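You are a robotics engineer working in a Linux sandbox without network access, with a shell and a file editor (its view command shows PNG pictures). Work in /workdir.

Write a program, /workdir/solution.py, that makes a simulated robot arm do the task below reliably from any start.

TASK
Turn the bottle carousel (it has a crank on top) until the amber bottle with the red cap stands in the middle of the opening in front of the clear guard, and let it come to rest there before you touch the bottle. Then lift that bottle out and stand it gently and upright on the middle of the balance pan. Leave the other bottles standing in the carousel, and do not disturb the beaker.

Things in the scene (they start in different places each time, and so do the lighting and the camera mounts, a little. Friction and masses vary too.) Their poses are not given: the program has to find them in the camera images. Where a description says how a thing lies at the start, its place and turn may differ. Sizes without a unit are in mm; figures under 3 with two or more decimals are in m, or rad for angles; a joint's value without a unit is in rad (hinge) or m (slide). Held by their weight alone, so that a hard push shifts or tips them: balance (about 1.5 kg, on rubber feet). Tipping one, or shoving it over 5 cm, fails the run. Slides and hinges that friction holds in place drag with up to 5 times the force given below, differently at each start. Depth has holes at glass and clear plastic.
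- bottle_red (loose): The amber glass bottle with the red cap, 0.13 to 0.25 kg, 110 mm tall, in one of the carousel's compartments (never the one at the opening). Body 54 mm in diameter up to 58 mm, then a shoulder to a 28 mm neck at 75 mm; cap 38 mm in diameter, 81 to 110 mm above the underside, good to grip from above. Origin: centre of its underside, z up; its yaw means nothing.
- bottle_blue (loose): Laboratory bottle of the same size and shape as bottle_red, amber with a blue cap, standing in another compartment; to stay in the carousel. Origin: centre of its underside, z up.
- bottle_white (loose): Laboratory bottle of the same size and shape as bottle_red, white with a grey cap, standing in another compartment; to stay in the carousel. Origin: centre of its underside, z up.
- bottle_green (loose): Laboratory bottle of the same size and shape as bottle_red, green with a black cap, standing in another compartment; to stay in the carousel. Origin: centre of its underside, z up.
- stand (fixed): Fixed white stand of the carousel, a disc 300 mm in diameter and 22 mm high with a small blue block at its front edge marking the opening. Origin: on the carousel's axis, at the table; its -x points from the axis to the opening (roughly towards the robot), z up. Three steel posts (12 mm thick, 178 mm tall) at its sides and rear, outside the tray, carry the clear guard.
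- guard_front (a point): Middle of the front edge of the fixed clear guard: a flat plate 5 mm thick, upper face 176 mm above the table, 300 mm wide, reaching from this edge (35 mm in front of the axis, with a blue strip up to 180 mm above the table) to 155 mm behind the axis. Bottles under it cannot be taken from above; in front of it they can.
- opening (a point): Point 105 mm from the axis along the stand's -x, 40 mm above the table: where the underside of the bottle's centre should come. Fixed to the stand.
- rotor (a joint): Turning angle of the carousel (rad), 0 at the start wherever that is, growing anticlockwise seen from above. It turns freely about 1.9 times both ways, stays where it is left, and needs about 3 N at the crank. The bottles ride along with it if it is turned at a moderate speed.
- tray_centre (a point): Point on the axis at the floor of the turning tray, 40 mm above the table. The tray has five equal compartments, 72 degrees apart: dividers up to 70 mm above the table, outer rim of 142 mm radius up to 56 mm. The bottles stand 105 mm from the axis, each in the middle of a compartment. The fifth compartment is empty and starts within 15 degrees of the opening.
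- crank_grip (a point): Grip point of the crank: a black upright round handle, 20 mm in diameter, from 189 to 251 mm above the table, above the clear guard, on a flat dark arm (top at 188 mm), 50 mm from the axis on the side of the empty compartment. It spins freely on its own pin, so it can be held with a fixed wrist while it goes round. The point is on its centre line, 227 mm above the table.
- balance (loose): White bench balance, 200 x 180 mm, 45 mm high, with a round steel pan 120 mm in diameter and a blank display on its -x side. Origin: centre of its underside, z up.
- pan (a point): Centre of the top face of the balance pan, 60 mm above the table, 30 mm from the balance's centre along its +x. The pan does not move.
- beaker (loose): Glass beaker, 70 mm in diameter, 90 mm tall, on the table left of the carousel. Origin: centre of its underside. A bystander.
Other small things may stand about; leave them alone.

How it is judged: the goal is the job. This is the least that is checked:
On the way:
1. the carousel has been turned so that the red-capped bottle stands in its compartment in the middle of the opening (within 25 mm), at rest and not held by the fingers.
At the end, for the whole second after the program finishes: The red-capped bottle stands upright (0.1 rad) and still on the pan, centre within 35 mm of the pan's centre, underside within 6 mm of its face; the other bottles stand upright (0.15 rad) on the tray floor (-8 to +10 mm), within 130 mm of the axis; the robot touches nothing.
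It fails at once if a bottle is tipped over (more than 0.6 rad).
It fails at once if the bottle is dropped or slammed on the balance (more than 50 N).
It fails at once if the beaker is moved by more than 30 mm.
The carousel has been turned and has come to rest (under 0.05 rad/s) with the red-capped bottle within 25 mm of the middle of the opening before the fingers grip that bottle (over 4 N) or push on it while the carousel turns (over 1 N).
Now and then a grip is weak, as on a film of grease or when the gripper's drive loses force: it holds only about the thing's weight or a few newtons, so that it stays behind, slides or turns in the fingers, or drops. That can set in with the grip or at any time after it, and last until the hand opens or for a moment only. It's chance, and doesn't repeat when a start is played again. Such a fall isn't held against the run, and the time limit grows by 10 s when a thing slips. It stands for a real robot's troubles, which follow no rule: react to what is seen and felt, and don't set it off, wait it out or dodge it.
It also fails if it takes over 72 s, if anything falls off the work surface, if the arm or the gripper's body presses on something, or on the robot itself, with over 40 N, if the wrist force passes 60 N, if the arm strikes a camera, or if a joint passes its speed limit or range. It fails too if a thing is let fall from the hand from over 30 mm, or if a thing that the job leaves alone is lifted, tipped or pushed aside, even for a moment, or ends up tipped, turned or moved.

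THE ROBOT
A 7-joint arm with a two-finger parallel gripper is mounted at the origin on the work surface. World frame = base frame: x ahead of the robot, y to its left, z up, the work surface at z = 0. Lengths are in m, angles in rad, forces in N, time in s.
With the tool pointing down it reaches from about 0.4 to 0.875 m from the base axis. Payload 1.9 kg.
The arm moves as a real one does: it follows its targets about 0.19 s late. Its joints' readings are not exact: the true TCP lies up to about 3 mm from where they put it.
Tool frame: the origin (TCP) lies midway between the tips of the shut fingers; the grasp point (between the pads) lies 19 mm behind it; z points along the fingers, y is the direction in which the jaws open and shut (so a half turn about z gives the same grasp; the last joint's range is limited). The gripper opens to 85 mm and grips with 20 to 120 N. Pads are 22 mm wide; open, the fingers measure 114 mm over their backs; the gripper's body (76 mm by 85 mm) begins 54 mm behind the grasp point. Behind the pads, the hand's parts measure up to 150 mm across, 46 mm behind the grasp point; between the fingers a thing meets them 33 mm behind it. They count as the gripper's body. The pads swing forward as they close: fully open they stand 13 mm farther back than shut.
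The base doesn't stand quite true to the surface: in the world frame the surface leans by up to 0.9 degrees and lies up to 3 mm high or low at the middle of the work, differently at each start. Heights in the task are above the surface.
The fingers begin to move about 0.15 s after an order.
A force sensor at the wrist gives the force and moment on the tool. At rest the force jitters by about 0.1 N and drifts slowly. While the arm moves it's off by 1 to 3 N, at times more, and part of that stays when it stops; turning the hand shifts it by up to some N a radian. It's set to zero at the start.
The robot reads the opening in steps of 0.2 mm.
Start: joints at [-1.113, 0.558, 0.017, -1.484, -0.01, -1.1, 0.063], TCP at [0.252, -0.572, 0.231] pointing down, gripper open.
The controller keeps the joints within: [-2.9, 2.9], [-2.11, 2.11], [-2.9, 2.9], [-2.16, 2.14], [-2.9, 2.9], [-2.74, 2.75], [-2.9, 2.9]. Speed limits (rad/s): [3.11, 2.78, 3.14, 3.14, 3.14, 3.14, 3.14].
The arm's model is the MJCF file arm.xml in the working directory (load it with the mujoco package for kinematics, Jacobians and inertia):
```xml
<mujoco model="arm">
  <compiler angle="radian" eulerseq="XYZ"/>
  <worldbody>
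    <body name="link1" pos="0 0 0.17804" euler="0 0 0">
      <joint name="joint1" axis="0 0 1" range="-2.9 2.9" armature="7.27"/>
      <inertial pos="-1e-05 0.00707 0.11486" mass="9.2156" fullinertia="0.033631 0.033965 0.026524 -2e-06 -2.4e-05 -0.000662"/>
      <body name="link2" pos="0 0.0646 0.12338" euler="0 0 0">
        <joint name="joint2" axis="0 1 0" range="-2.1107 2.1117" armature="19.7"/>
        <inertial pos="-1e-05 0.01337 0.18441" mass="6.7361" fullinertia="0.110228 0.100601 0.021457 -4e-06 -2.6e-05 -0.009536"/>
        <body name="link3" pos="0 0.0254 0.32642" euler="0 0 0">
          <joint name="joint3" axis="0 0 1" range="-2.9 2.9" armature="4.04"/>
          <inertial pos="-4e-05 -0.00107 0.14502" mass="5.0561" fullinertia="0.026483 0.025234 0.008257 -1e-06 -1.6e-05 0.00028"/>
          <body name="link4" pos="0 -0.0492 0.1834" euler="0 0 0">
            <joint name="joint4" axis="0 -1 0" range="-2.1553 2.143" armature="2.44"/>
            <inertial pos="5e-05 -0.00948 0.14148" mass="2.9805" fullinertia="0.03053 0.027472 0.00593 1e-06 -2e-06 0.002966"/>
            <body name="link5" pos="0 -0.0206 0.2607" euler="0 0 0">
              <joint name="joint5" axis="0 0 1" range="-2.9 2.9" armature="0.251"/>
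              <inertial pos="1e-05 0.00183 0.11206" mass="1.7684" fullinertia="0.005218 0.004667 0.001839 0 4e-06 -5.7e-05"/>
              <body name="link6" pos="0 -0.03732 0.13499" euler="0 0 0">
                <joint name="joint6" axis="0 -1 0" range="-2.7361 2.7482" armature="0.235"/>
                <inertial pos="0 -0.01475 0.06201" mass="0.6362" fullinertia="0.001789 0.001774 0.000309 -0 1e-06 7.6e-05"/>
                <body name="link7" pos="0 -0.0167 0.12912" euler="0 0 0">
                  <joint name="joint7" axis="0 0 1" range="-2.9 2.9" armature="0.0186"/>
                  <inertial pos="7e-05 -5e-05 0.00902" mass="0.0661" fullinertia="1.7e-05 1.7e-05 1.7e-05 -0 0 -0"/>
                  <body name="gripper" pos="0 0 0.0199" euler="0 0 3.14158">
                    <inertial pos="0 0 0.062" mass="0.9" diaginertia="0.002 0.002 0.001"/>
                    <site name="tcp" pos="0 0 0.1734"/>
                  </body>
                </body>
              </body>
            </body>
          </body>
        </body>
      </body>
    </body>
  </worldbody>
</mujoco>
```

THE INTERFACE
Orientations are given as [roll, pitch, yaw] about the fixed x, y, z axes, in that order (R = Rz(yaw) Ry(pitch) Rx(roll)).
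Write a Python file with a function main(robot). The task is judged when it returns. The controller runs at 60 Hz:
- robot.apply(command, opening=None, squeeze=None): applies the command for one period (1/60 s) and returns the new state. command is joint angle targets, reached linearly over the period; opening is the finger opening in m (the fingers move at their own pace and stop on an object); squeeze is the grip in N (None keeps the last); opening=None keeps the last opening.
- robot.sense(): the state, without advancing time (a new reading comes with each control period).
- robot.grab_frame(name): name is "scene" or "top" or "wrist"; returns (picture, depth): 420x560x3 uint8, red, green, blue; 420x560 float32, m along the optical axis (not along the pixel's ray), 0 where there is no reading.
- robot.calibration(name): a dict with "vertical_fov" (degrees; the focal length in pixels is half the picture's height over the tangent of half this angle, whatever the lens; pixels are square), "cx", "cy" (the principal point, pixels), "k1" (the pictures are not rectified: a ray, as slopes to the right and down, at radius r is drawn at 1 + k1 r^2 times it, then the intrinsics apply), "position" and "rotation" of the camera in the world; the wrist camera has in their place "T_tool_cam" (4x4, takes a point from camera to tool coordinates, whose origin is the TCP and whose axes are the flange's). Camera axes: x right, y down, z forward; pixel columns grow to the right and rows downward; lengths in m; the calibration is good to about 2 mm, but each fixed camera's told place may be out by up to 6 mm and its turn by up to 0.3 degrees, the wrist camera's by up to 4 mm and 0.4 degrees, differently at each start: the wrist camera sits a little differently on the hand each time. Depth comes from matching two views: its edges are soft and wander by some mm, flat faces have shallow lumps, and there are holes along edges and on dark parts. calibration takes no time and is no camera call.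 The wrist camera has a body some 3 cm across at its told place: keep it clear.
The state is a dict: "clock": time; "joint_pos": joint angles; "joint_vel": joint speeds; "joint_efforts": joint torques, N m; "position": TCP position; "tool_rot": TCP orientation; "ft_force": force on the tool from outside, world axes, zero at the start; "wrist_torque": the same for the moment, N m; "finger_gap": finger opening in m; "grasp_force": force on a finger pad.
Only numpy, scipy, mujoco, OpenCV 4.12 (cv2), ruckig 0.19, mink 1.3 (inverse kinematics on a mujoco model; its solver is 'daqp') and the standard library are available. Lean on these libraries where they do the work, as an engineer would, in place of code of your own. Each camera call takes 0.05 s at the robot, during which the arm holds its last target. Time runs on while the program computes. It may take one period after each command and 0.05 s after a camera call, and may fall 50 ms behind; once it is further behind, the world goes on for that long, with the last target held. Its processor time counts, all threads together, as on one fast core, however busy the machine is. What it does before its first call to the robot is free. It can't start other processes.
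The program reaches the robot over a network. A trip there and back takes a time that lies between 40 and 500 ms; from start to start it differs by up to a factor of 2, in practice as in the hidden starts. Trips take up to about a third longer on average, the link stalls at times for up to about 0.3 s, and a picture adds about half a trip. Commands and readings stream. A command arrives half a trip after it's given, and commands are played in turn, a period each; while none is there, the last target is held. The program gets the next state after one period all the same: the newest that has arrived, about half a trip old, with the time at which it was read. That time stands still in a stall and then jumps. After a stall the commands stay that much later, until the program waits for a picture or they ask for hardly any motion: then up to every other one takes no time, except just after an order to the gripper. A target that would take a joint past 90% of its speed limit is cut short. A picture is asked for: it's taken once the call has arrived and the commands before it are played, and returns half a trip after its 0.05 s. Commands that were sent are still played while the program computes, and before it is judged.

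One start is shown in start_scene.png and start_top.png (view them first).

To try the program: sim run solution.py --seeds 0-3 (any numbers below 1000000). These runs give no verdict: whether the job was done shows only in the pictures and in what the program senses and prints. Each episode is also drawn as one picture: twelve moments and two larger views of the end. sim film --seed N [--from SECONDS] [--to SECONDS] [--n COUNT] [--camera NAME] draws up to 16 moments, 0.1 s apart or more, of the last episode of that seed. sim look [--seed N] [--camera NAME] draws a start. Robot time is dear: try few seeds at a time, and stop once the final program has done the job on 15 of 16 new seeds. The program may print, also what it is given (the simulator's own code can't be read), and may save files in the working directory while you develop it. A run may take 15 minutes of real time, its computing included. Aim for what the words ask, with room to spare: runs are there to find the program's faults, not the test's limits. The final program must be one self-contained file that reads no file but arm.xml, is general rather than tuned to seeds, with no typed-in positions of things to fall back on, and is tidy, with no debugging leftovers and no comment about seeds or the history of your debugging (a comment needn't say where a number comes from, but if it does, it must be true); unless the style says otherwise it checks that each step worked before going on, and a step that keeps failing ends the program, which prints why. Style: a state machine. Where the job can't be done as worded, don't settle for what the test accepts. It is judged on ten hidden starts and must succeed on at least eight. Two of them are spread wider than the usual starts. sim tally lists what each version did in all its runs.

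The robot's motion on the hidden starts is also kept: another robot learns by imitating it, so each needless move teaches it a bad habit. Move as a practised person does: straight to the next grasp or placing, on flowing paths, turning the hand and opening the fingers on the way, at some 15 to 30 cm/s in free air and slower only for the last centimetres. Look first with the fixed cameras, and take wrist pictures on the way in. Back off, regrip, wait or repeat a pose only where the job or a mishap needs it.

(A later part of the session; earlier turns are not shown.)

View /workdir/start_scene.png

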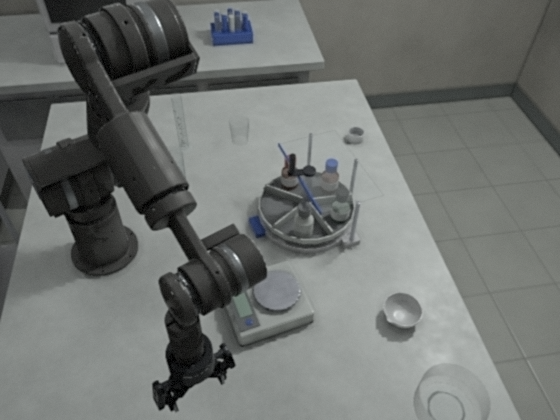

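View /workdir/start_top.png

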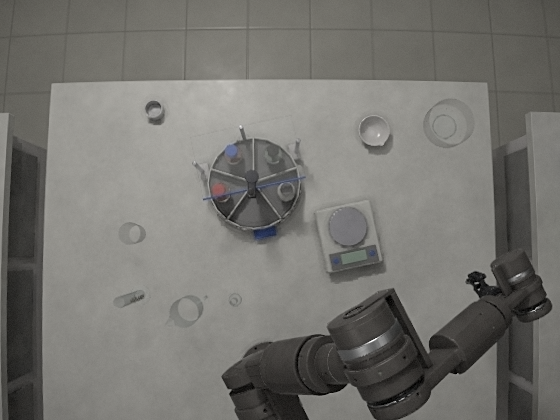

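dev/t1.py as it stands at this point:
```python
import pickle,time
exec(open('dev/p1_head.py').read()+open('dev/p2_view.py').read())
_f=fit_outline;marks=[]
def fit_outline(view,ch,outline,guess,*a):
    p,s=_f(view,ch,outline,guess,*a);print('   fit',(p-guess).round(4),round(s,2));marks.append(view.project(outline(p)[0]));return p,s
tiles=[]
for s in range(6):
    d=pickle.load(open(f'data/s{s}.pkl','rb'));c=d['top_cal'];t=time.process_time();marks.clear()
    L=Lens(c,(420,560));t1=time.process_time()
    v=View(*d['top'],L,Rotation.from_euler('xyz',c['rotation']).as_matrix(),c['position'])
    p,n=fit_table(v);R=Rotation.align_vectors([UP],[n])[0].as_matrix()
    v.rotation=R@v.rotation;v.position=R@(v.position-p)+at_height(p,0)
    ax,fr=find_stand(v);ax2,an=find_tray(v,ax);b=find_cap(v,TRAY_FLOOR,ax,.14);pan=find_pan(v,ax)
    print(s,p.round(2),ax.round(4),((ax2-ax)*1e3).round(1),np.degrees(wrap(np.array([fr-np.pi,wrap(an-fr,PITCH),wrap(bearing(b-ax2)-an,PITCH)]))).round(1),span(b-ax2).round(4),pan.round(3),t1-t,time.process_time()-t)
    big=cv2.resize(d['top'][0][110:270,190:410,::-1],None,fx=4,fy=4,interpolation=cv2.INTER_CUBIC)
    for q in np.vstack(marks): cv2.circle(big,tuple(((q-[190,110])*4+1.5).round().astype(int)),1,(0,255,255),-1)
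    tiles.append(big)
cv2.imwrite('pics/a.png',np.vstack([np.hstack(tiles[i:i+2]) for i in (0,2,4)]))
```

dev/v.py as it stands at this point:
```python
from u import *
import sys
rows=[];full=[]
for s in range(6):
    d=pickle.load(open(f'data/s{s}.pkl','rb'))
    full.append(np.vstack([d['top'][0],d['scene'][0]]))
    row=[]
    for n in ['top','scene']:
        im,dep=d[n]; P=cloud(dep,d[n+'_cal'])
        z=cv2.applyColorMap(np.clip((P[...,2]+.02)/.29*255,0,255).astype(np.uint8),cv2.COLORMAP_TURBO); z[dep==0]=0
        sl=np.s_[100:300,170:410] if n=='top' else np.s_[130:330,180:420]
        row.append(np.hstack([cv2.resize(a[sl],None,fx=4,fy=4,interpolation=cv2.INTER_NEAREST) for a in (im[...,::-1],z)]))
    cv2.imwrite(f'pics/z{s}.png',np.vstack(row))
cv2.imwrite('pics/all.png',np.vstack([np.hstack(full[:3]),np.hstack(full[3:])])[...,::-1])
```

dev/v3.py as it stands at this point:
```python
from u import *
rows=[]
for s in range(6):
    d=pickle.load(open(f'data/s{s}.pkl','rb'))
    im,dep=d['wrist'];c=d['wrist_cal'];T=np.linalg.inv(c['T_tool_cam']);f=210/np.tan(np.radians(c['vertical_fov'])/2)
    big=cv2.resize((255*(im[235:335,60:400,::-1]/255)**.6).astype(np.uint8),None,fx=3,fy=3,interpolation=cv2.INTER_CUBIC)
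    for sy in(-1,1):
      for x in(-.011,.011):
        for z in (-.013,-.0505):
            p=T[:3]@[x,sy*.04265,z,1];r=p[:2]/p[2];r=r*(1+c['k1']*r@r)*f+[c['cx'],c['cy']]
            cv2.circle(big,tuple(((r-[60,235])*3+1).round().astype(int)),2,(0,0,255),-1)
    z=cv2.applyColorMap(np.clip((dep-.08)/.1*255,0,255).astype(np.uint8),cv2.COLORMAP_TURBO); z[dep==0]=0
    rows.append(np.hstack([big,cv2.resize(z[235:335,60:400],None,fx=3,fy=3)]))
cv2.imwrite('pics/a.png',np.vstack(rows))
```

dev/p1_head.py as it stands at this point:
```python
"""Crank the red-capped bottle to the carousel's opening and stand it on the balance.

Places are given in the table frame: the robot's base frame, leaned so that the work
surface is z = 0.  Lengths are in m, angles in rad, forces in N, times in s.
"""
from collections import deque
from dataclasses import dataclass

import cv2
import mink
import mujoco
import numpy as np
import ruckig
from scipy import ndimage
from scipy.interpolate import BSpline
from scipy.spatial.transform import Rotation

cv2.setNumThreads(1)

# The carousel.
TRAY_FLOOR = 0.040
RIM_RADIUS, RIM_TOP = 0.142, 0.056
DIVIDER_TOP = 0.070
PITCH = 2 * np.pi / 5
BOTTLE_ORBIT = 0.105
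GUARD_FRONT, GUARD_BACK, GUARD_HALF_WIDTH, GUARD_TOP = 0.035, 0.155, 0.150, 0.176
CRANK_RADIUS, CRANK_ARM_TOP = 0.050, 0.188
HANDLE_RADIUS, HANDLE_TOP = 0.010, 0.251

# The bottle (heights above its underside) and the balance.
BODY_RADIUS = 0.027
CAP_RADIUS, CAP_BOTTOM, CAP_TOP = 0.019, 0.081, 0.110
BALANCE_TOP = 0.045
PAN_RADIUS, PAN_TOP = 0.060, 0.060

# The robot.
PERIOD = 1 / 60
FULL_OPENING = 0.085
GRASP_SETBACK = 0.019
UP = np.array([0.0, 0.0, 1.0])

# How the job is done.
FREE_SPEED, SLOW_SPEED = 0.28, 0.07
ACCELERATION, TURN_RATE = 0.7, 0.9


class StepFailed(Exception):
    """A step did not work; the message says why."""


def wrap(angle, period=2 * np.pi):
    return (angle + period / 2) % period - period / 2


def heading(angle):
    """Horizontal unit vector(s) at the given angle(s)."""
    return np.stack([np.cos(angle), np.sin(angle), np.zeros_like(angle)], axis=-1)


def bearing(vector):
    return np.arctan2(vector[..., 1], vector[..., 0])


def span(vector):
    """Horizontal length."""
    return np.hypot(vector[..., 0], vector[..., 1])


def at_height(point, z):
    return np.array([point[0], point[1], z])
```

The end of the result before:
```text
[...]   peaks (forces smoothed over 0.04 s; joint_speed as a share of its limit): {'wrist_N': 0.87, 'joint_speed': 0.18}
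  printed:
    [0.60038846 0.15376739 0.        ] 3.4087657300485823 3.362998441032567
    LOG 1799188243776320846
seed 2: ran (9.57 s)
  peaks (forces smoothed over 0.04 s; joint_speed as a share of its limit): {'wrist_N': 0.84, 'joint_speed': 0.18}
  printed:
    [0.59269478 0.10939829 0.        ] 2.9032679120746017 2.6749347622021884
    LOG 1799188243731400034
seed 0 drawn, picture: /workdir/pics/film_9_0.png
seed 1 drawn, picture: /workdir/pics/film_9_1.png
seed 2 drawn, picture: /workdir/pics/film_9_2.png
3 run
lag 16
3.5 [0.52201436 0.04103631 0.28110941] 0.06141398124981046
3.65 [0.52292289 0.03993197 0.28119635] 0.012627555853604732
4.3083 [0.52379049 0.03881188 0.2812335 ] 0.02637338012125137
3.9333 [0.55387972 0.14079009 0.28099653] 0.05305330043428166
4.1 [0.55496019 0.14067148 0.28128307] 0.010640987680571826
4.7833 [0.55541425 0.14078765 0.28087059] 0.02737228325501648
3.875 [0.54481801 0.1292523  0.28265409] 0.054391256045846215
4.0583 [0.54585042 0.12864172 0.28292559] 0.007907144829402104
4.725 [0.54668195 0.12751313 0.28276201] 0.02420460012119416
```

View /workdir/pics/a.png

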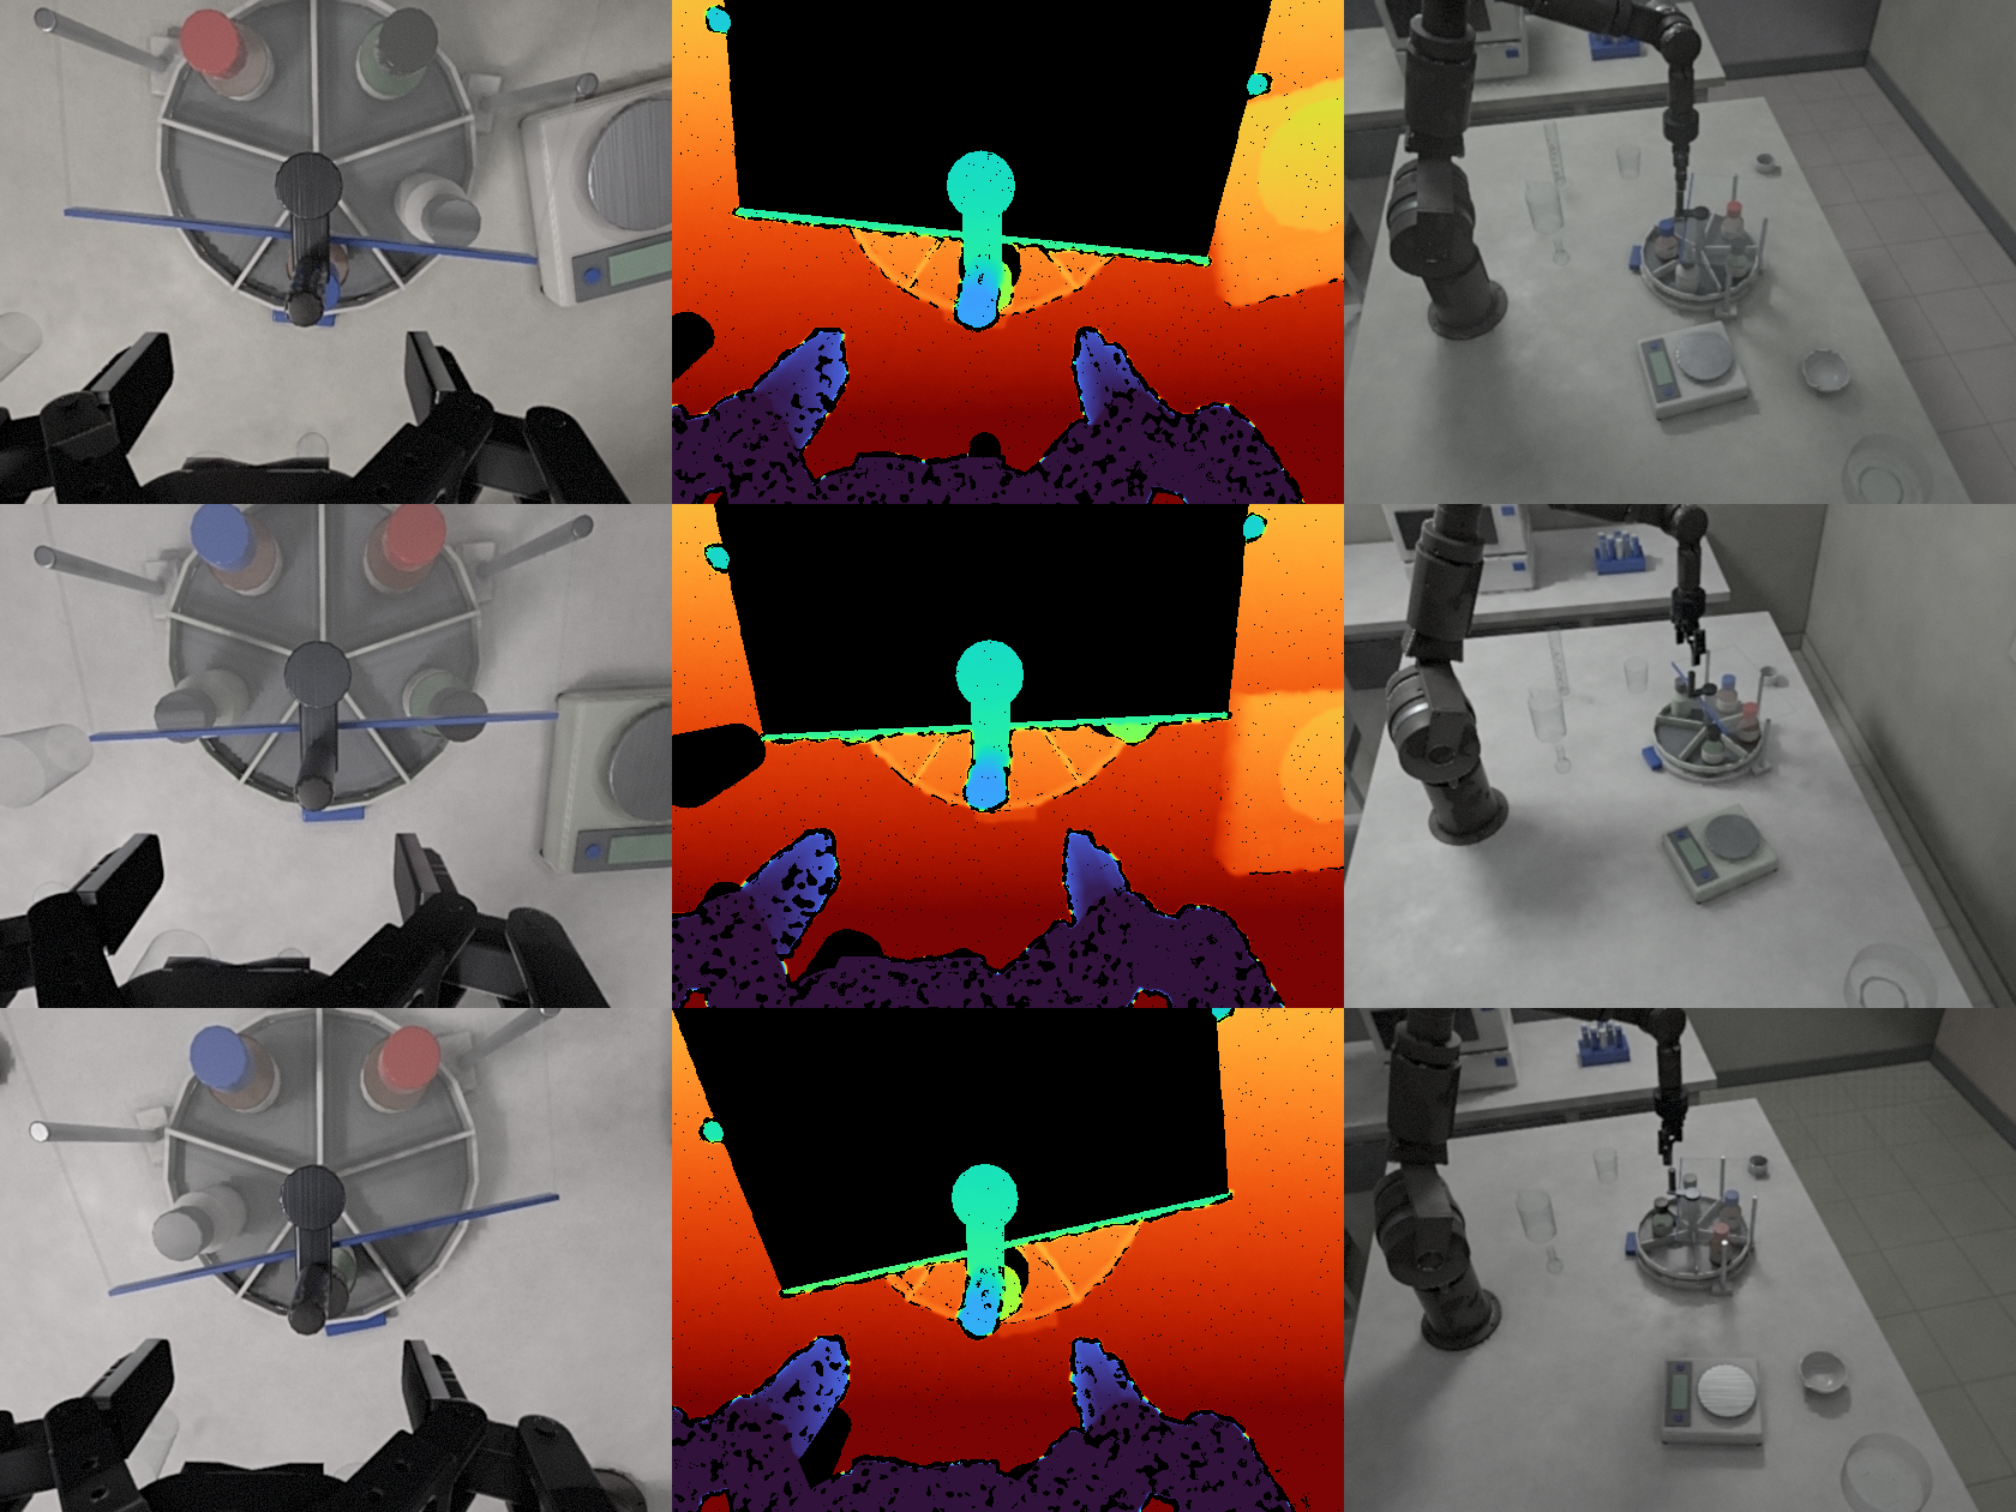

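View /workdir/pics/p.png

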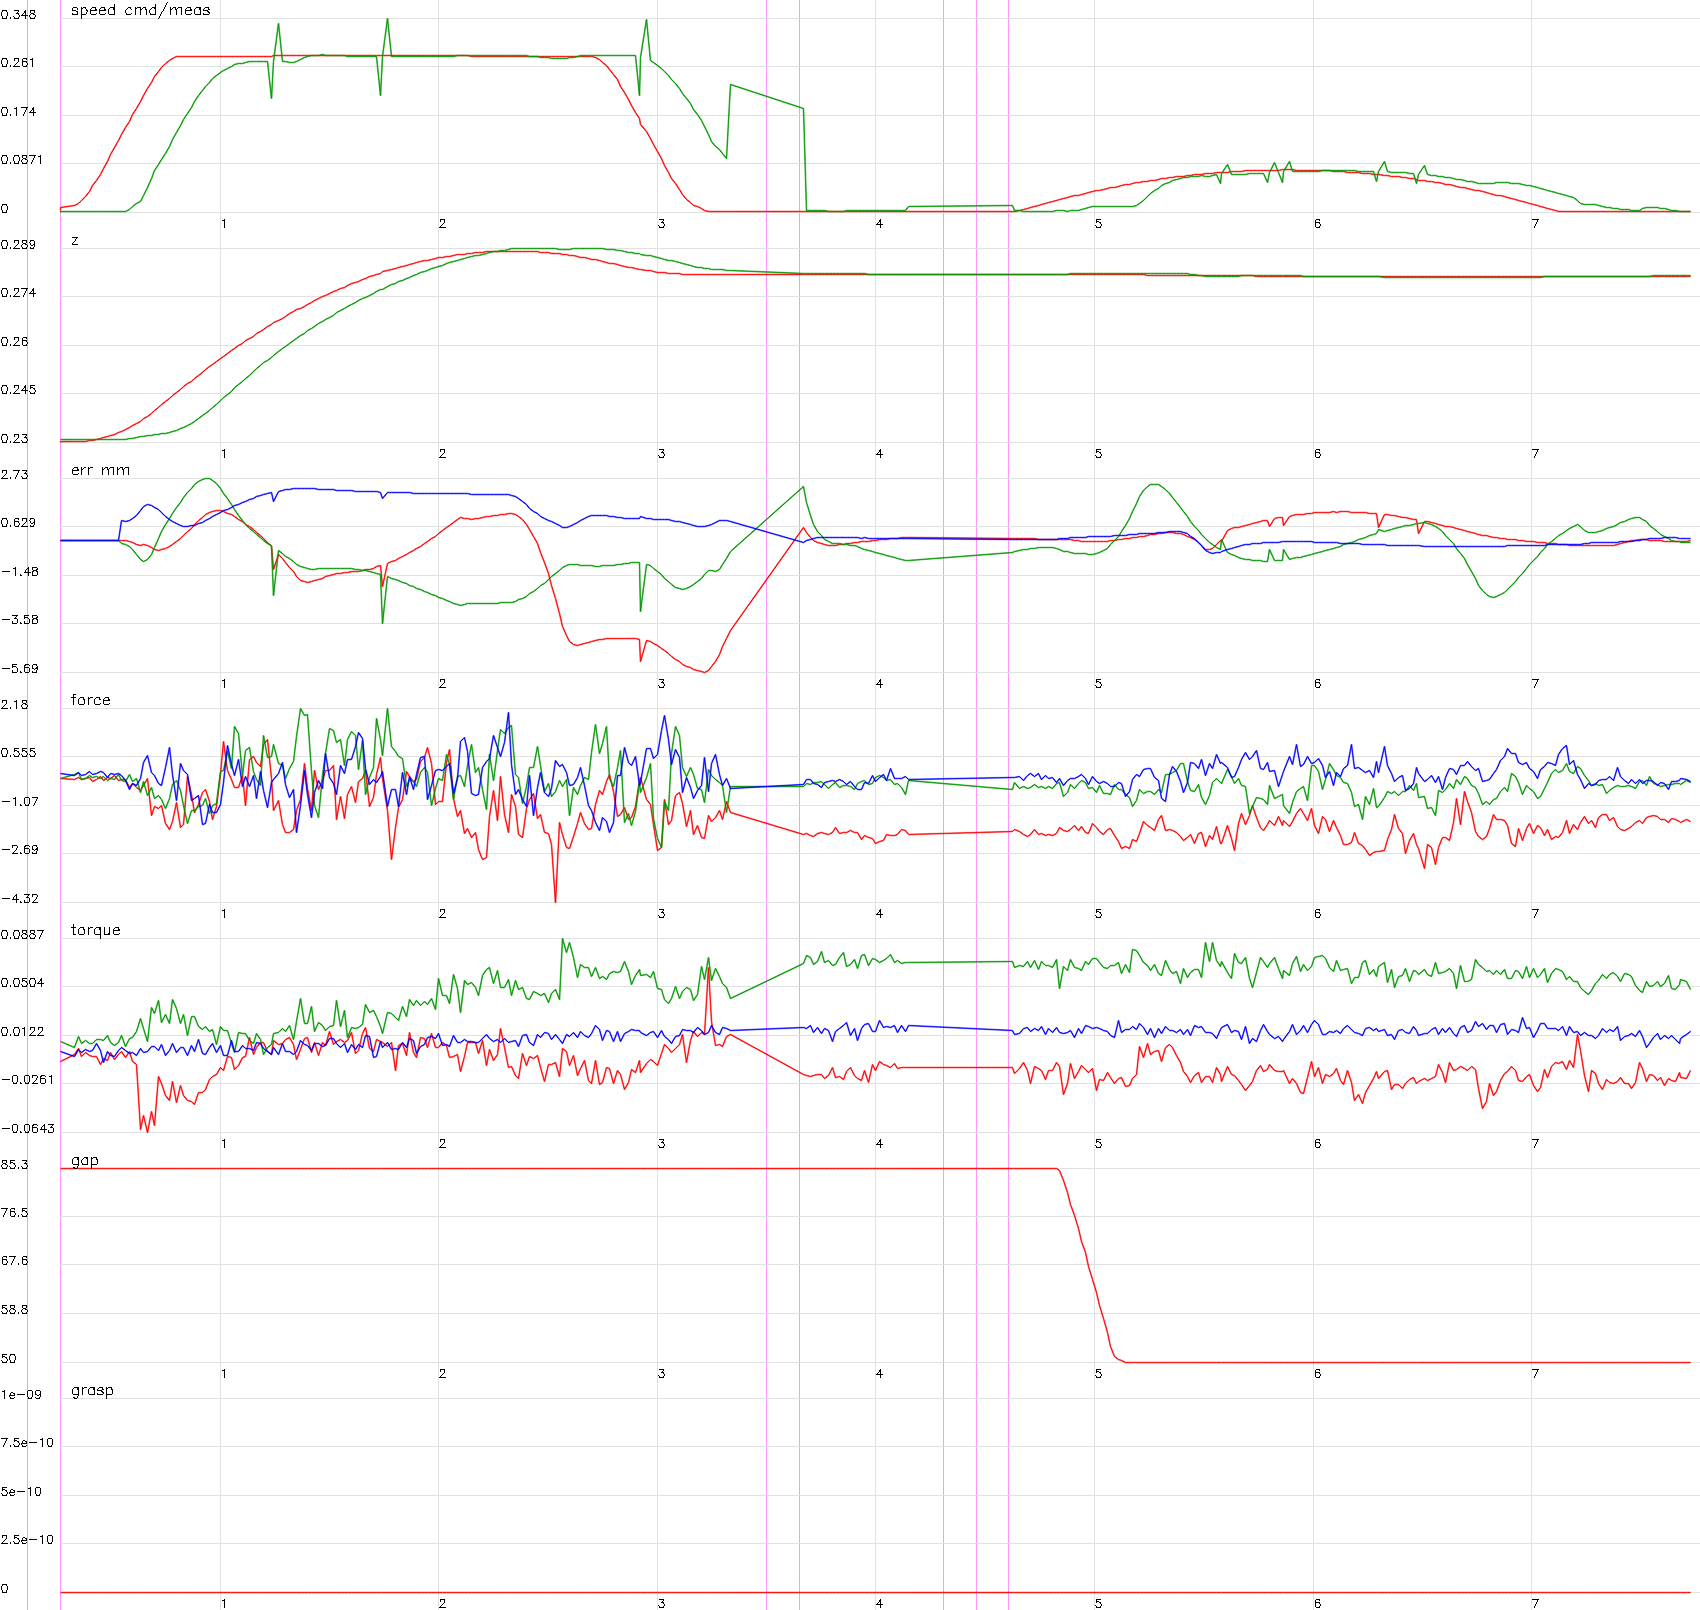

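```bash
cd /workdir; cat >> dev/p2_view.py <<'E'
def find_pads(view, gap):
    """How far the open pads' tips appear from where they are; the view is in the tool frame."""
    points, normals = [], []
    for side in (-1, 1):
        points += [[x, side * gap / 2, -OPEN_SETBACK] for x in np.linspace(-0.007, 0.007, 12)]
        points += [[PAD_HALF_WIDTH, side * (gap / 2 + y), -OPEN_SETBACK] for y in np.linspace(0.001, 0.006, 8)]
        normals += [[0, -side, 0]] * 12 + [[1, 0, 0]] * 8
    points, normals = np.array(points), np.array(normals)
    shift, share = fit_outline(view, -view.brightness(), lambda shift: (points + shift, normals),
                               np.zeros(3), falling_edge, 0.05, (0.007, 0.002))
    return shift if share > 0.7 else np.zeros(3)


E
sed -i 's/^GRASP_SETBACK = 0.019/GRASP_SETBACK, OPEN_SETBACK, PAD_HALF_WIDTH = 0.019, 0.013, 0.011/' dev/p1_head.py
cat > dev/t2.py <<'E'
import pickle,time
exec(open('dev/p1_head.py').read()+open('dev/p2_view.py').read())
np.set_printoptions(suppress=True,linewidth=150)
_f=fit_outline;marks=[]
def fit_outline(view,ch,outline,guess,*a):
    p,s=_f(view,ch,outline,guess,*a);print('   fit',((p-guess)*1e3).round(1),round(s,2));marks.append(view.project(outline(p)[0]));return p,s
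for s in range(6):
    d=pickle.load(open(f'data/s{s}.pkl','rb'));c=d['wrist_cal'];T=c['T_tool_cam']
    v=View(*d['wrist'],Lens(c,(420,560)),T[:3,:3],T[:3,3]);find_pads(v,.0853)
    P=v.cloud().reshape(-1,3);P=P[(P[:,2]>-.045)&(P[:,2]<-.02)]
    a=P[(abs(P[:,0])<.005)&(abs(abs(P[:,1])-.0426)<.006)];b=P[(abs(P[:,0]-.011)<.006)&(abs(abs(P[:,1])-.046)<.002)]
    print('       depth says',np.median(a[a[:,1]>0,1]).round(4),np.median(a[a[:,1]<0,1]).round(4),np.median(b[:,0]-.011).round(4))
tiles=[]
for s in range(3):
    print('seed',s)
    L=pickle.load(open(f'data/r{s}.pkl','rb'));F=L['f'];c=L['cal']['top']
    v=View(*F[0][1],Lens(c,(420,560)),Rotation.from_euler('xyz',c['rotation']).as_matrix(),c['position'])
    p,n=fit_table(v);R=Rotation.align_vectors([UP],[n])[0].as_matrix();p0=at_height(p,0)
    v.rotation=R@v.rotation;v.position=R@(v.position-p)+p0
    ax,fr=find_stand(v);ax,an=find_tray(v,ax);an=fr+wrap(an-fr,PITCH)
    c=L['cal']['wrist'];T=c['T_tool_cam'];ln=Lens(c,(420,560));sh=find_pads(View(*F[1][1],ln,T[:3,:3],T[:3,3]),.0853)
    for f in F[2:5]:
        marks.clear()
        Rt=Rotation.from_euler('xyz',f[2]['tool_rot']).as_matrix()
        w=View(*f[1],ln,R@Rt@T[:3,:3],R@(f[2]['position']+Rt@(T[:3,3]-sh)-p0)+p0)
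        pw,nw=fit_table(w);dz=pw[2]-(ax-pw)[:2]@nw[:2];w.position=w.position-dz*UP
        a2,an2=find_tray(w,ax);an2=an+wrap(an2-an,PITCH);P=w.cloud().reshape(-1,3)
        hz=np.median(P[(span(P-a2)<.012)&(P[:,2]>.1),2]);h=a2+.05*heading(an2)
        print(' table',round(dz*1e3,1),np.degrees(nw[:2]).round(2),'axis',((a2-ax)*1e3).round(1),np.degrees(an2-an).round(2),'hubz',hz.round(4),'handle z',np.median(P[(span(P-h)<.005)&(P[:,2]>.2),2]).round(4))
        q,_=fit_outline(w,-w.brightness(),lambda q:upright_cylinder(w,q[2],hz,hz)(q),[*a2[:2],.022],falling_edge,.1,(.006,.002))
        q,_=fit_outline(w,-w.brightness(),upright_cylinder(w,.01,.189,.251),h[:2],falling_edge,.1,(.005,.002))
    big=cv2.resize(f[1][0][:300,100:440,::-1],None,fx=2,fy=2,interpolation=cv2.INTER_CUBIC)
    for q in np.vstack(marks): cv2.circle(big,tuple(((q-[100,0])*2+.5).round().astype(int)),1,(0,255,255),-1)
    tiles.append(big)
cv2.imwrite('pics/a.png',np.hstack(tiles))
E
python3 dev/t2.py
```

View /workdir/pics/a.png

```text
   fit [-3.3  1.4 -3.5] 0.85
       depth says 0.0445 -0.0414 -0.0021
   fit [-2.8 -2.4 -2.8] 0.9
       depth says 0.04 -0.0449 -0.0018
   fit [-4.5  0.8 -1.6] 0.82
       depth says 0.0437 -0.0422 -0.0032
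   fit [-1.1  0.3 -3.8] 0.85
       depth says 0.0431 -0.0423 0.0008
   fit [-0.6  0.3  1. ] 0.85
       depth says 0.043 -0.0425 0.001
   fit [ 1.4  1.2 -0.7] 0.9
       depth says 0.0438 -0.0419 0.0023
seed 0
   fit [-0.8 -2.6  4.7] 0.91
   fit [-0.6  1.3 -5.8] 0.97
   fit [-3.2  1.4 -3.5] 0.85
   fit [ 0.  -2.7  0.5] 0.82
 table 0.3 [ 0.07 -0.14] axis [ 0.  -2.7  0. ] 0.36 hubz 0.1901 handle z 0.251
   fit [ 0.2 -0.5 -2.4] 0.81
   fit [ 1.5 -2. ] 0.38
   fit [-0.6 -3.3 18.2] 0.82
 table 0.8 [ 0.01 -0.17] axis [-0.6 -3.3  0. ] 0.37 hubz 0.1901 handle z 0.251
   fit [ 0.1 -0.5 -2.3] 0.81
   fit [ 1.9 -0.9] 0.46
   fit [-1.  -3.1 20.1] 0.81
 table 0.7 [ 0.02 -0.16] axis [-1.  -3.1  0. ] 0.48 hubz 0.1901 handle z 0.251
   fit [ 0.  -0.5 -2.4] 0.79
   fit [ 1.9 -0.6] 0.48
seed 1
   fit [-3.3 -1.2  4.2] 0.94
   fit [ 0.2  0.9 -5.5] 0.94
   fit [-2.8 -2.4 -2.8] 0.9
   fit [  5.5  -6.9 -34.6] 0.32
 table -2.2 [0.14 0.44] axis [ 5.5 -6.9  0. ] 1.33 hubz 0.1896 handle z 0.2503
   fit [ 6.4 -4.2 -3. ] 0.73
   fit [ 2.8 -0.8] 0.33
   fit [  4.   -6.3 -13.6] 0.29
 table -1.9 [0.14 0.34] axis [ 4.  -6.3  0. ] 1.54 hubz 0.1896 handle z 0.2502
   fit [ 6.9 -4.6 -3.1] 0.65
   fit [ 1.1 -1.4] 0.29
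   fit [  4.1  -6.1 -15.8] 0.32
 table -2.1 [0.18 0.26] axis [ 4.1 -6.1  0. ] 1.41 hubz 0.1896 handle z 0.2502
   fit [ 6.1 -4.3 -3. ] 0.75
   fit [ 1.  -0.6] 0.38
seed 2
   fit [-1.7 -0.8  6.7] 0.94
   fit [-0.5  0.8  4.6] 0.91
   fit [-1.6  3.4 -7.1] 0.45
   fit [ -8.   -3.8 -18.3] 0.71
 table -4.1 [0.4  0.32] axis [-8.  -3.8  0. ] -0.31 hubz 0.1913 handle z 0.2527
   fit [ 0.8  0.8 -2.1] 0.83
   fit [2.  0.6] 0.56
   fit [ -9.   -3.4 -33.6] 0.72
 table -4.0 [0.4  0.22] axis [-9.  -3.4  0. ] -0.19 hubz 0.1913 handle z 0.2527
   fit [ 0.9  0.2 -2.4] 0.75
   fit [ 1.8 -0. ] 0.56
   fit [ -9.2  -3.7 -32.4] 0.72
 table -4.0 [0.4  0.26] axis [-9.2 -3.7  0. ] -0.12 hubz 0.1913 handle z 0.2527
   fit [ 0.8  0.4 -2.3] 0.81
   fit [1.9 0.3] 0.58
```

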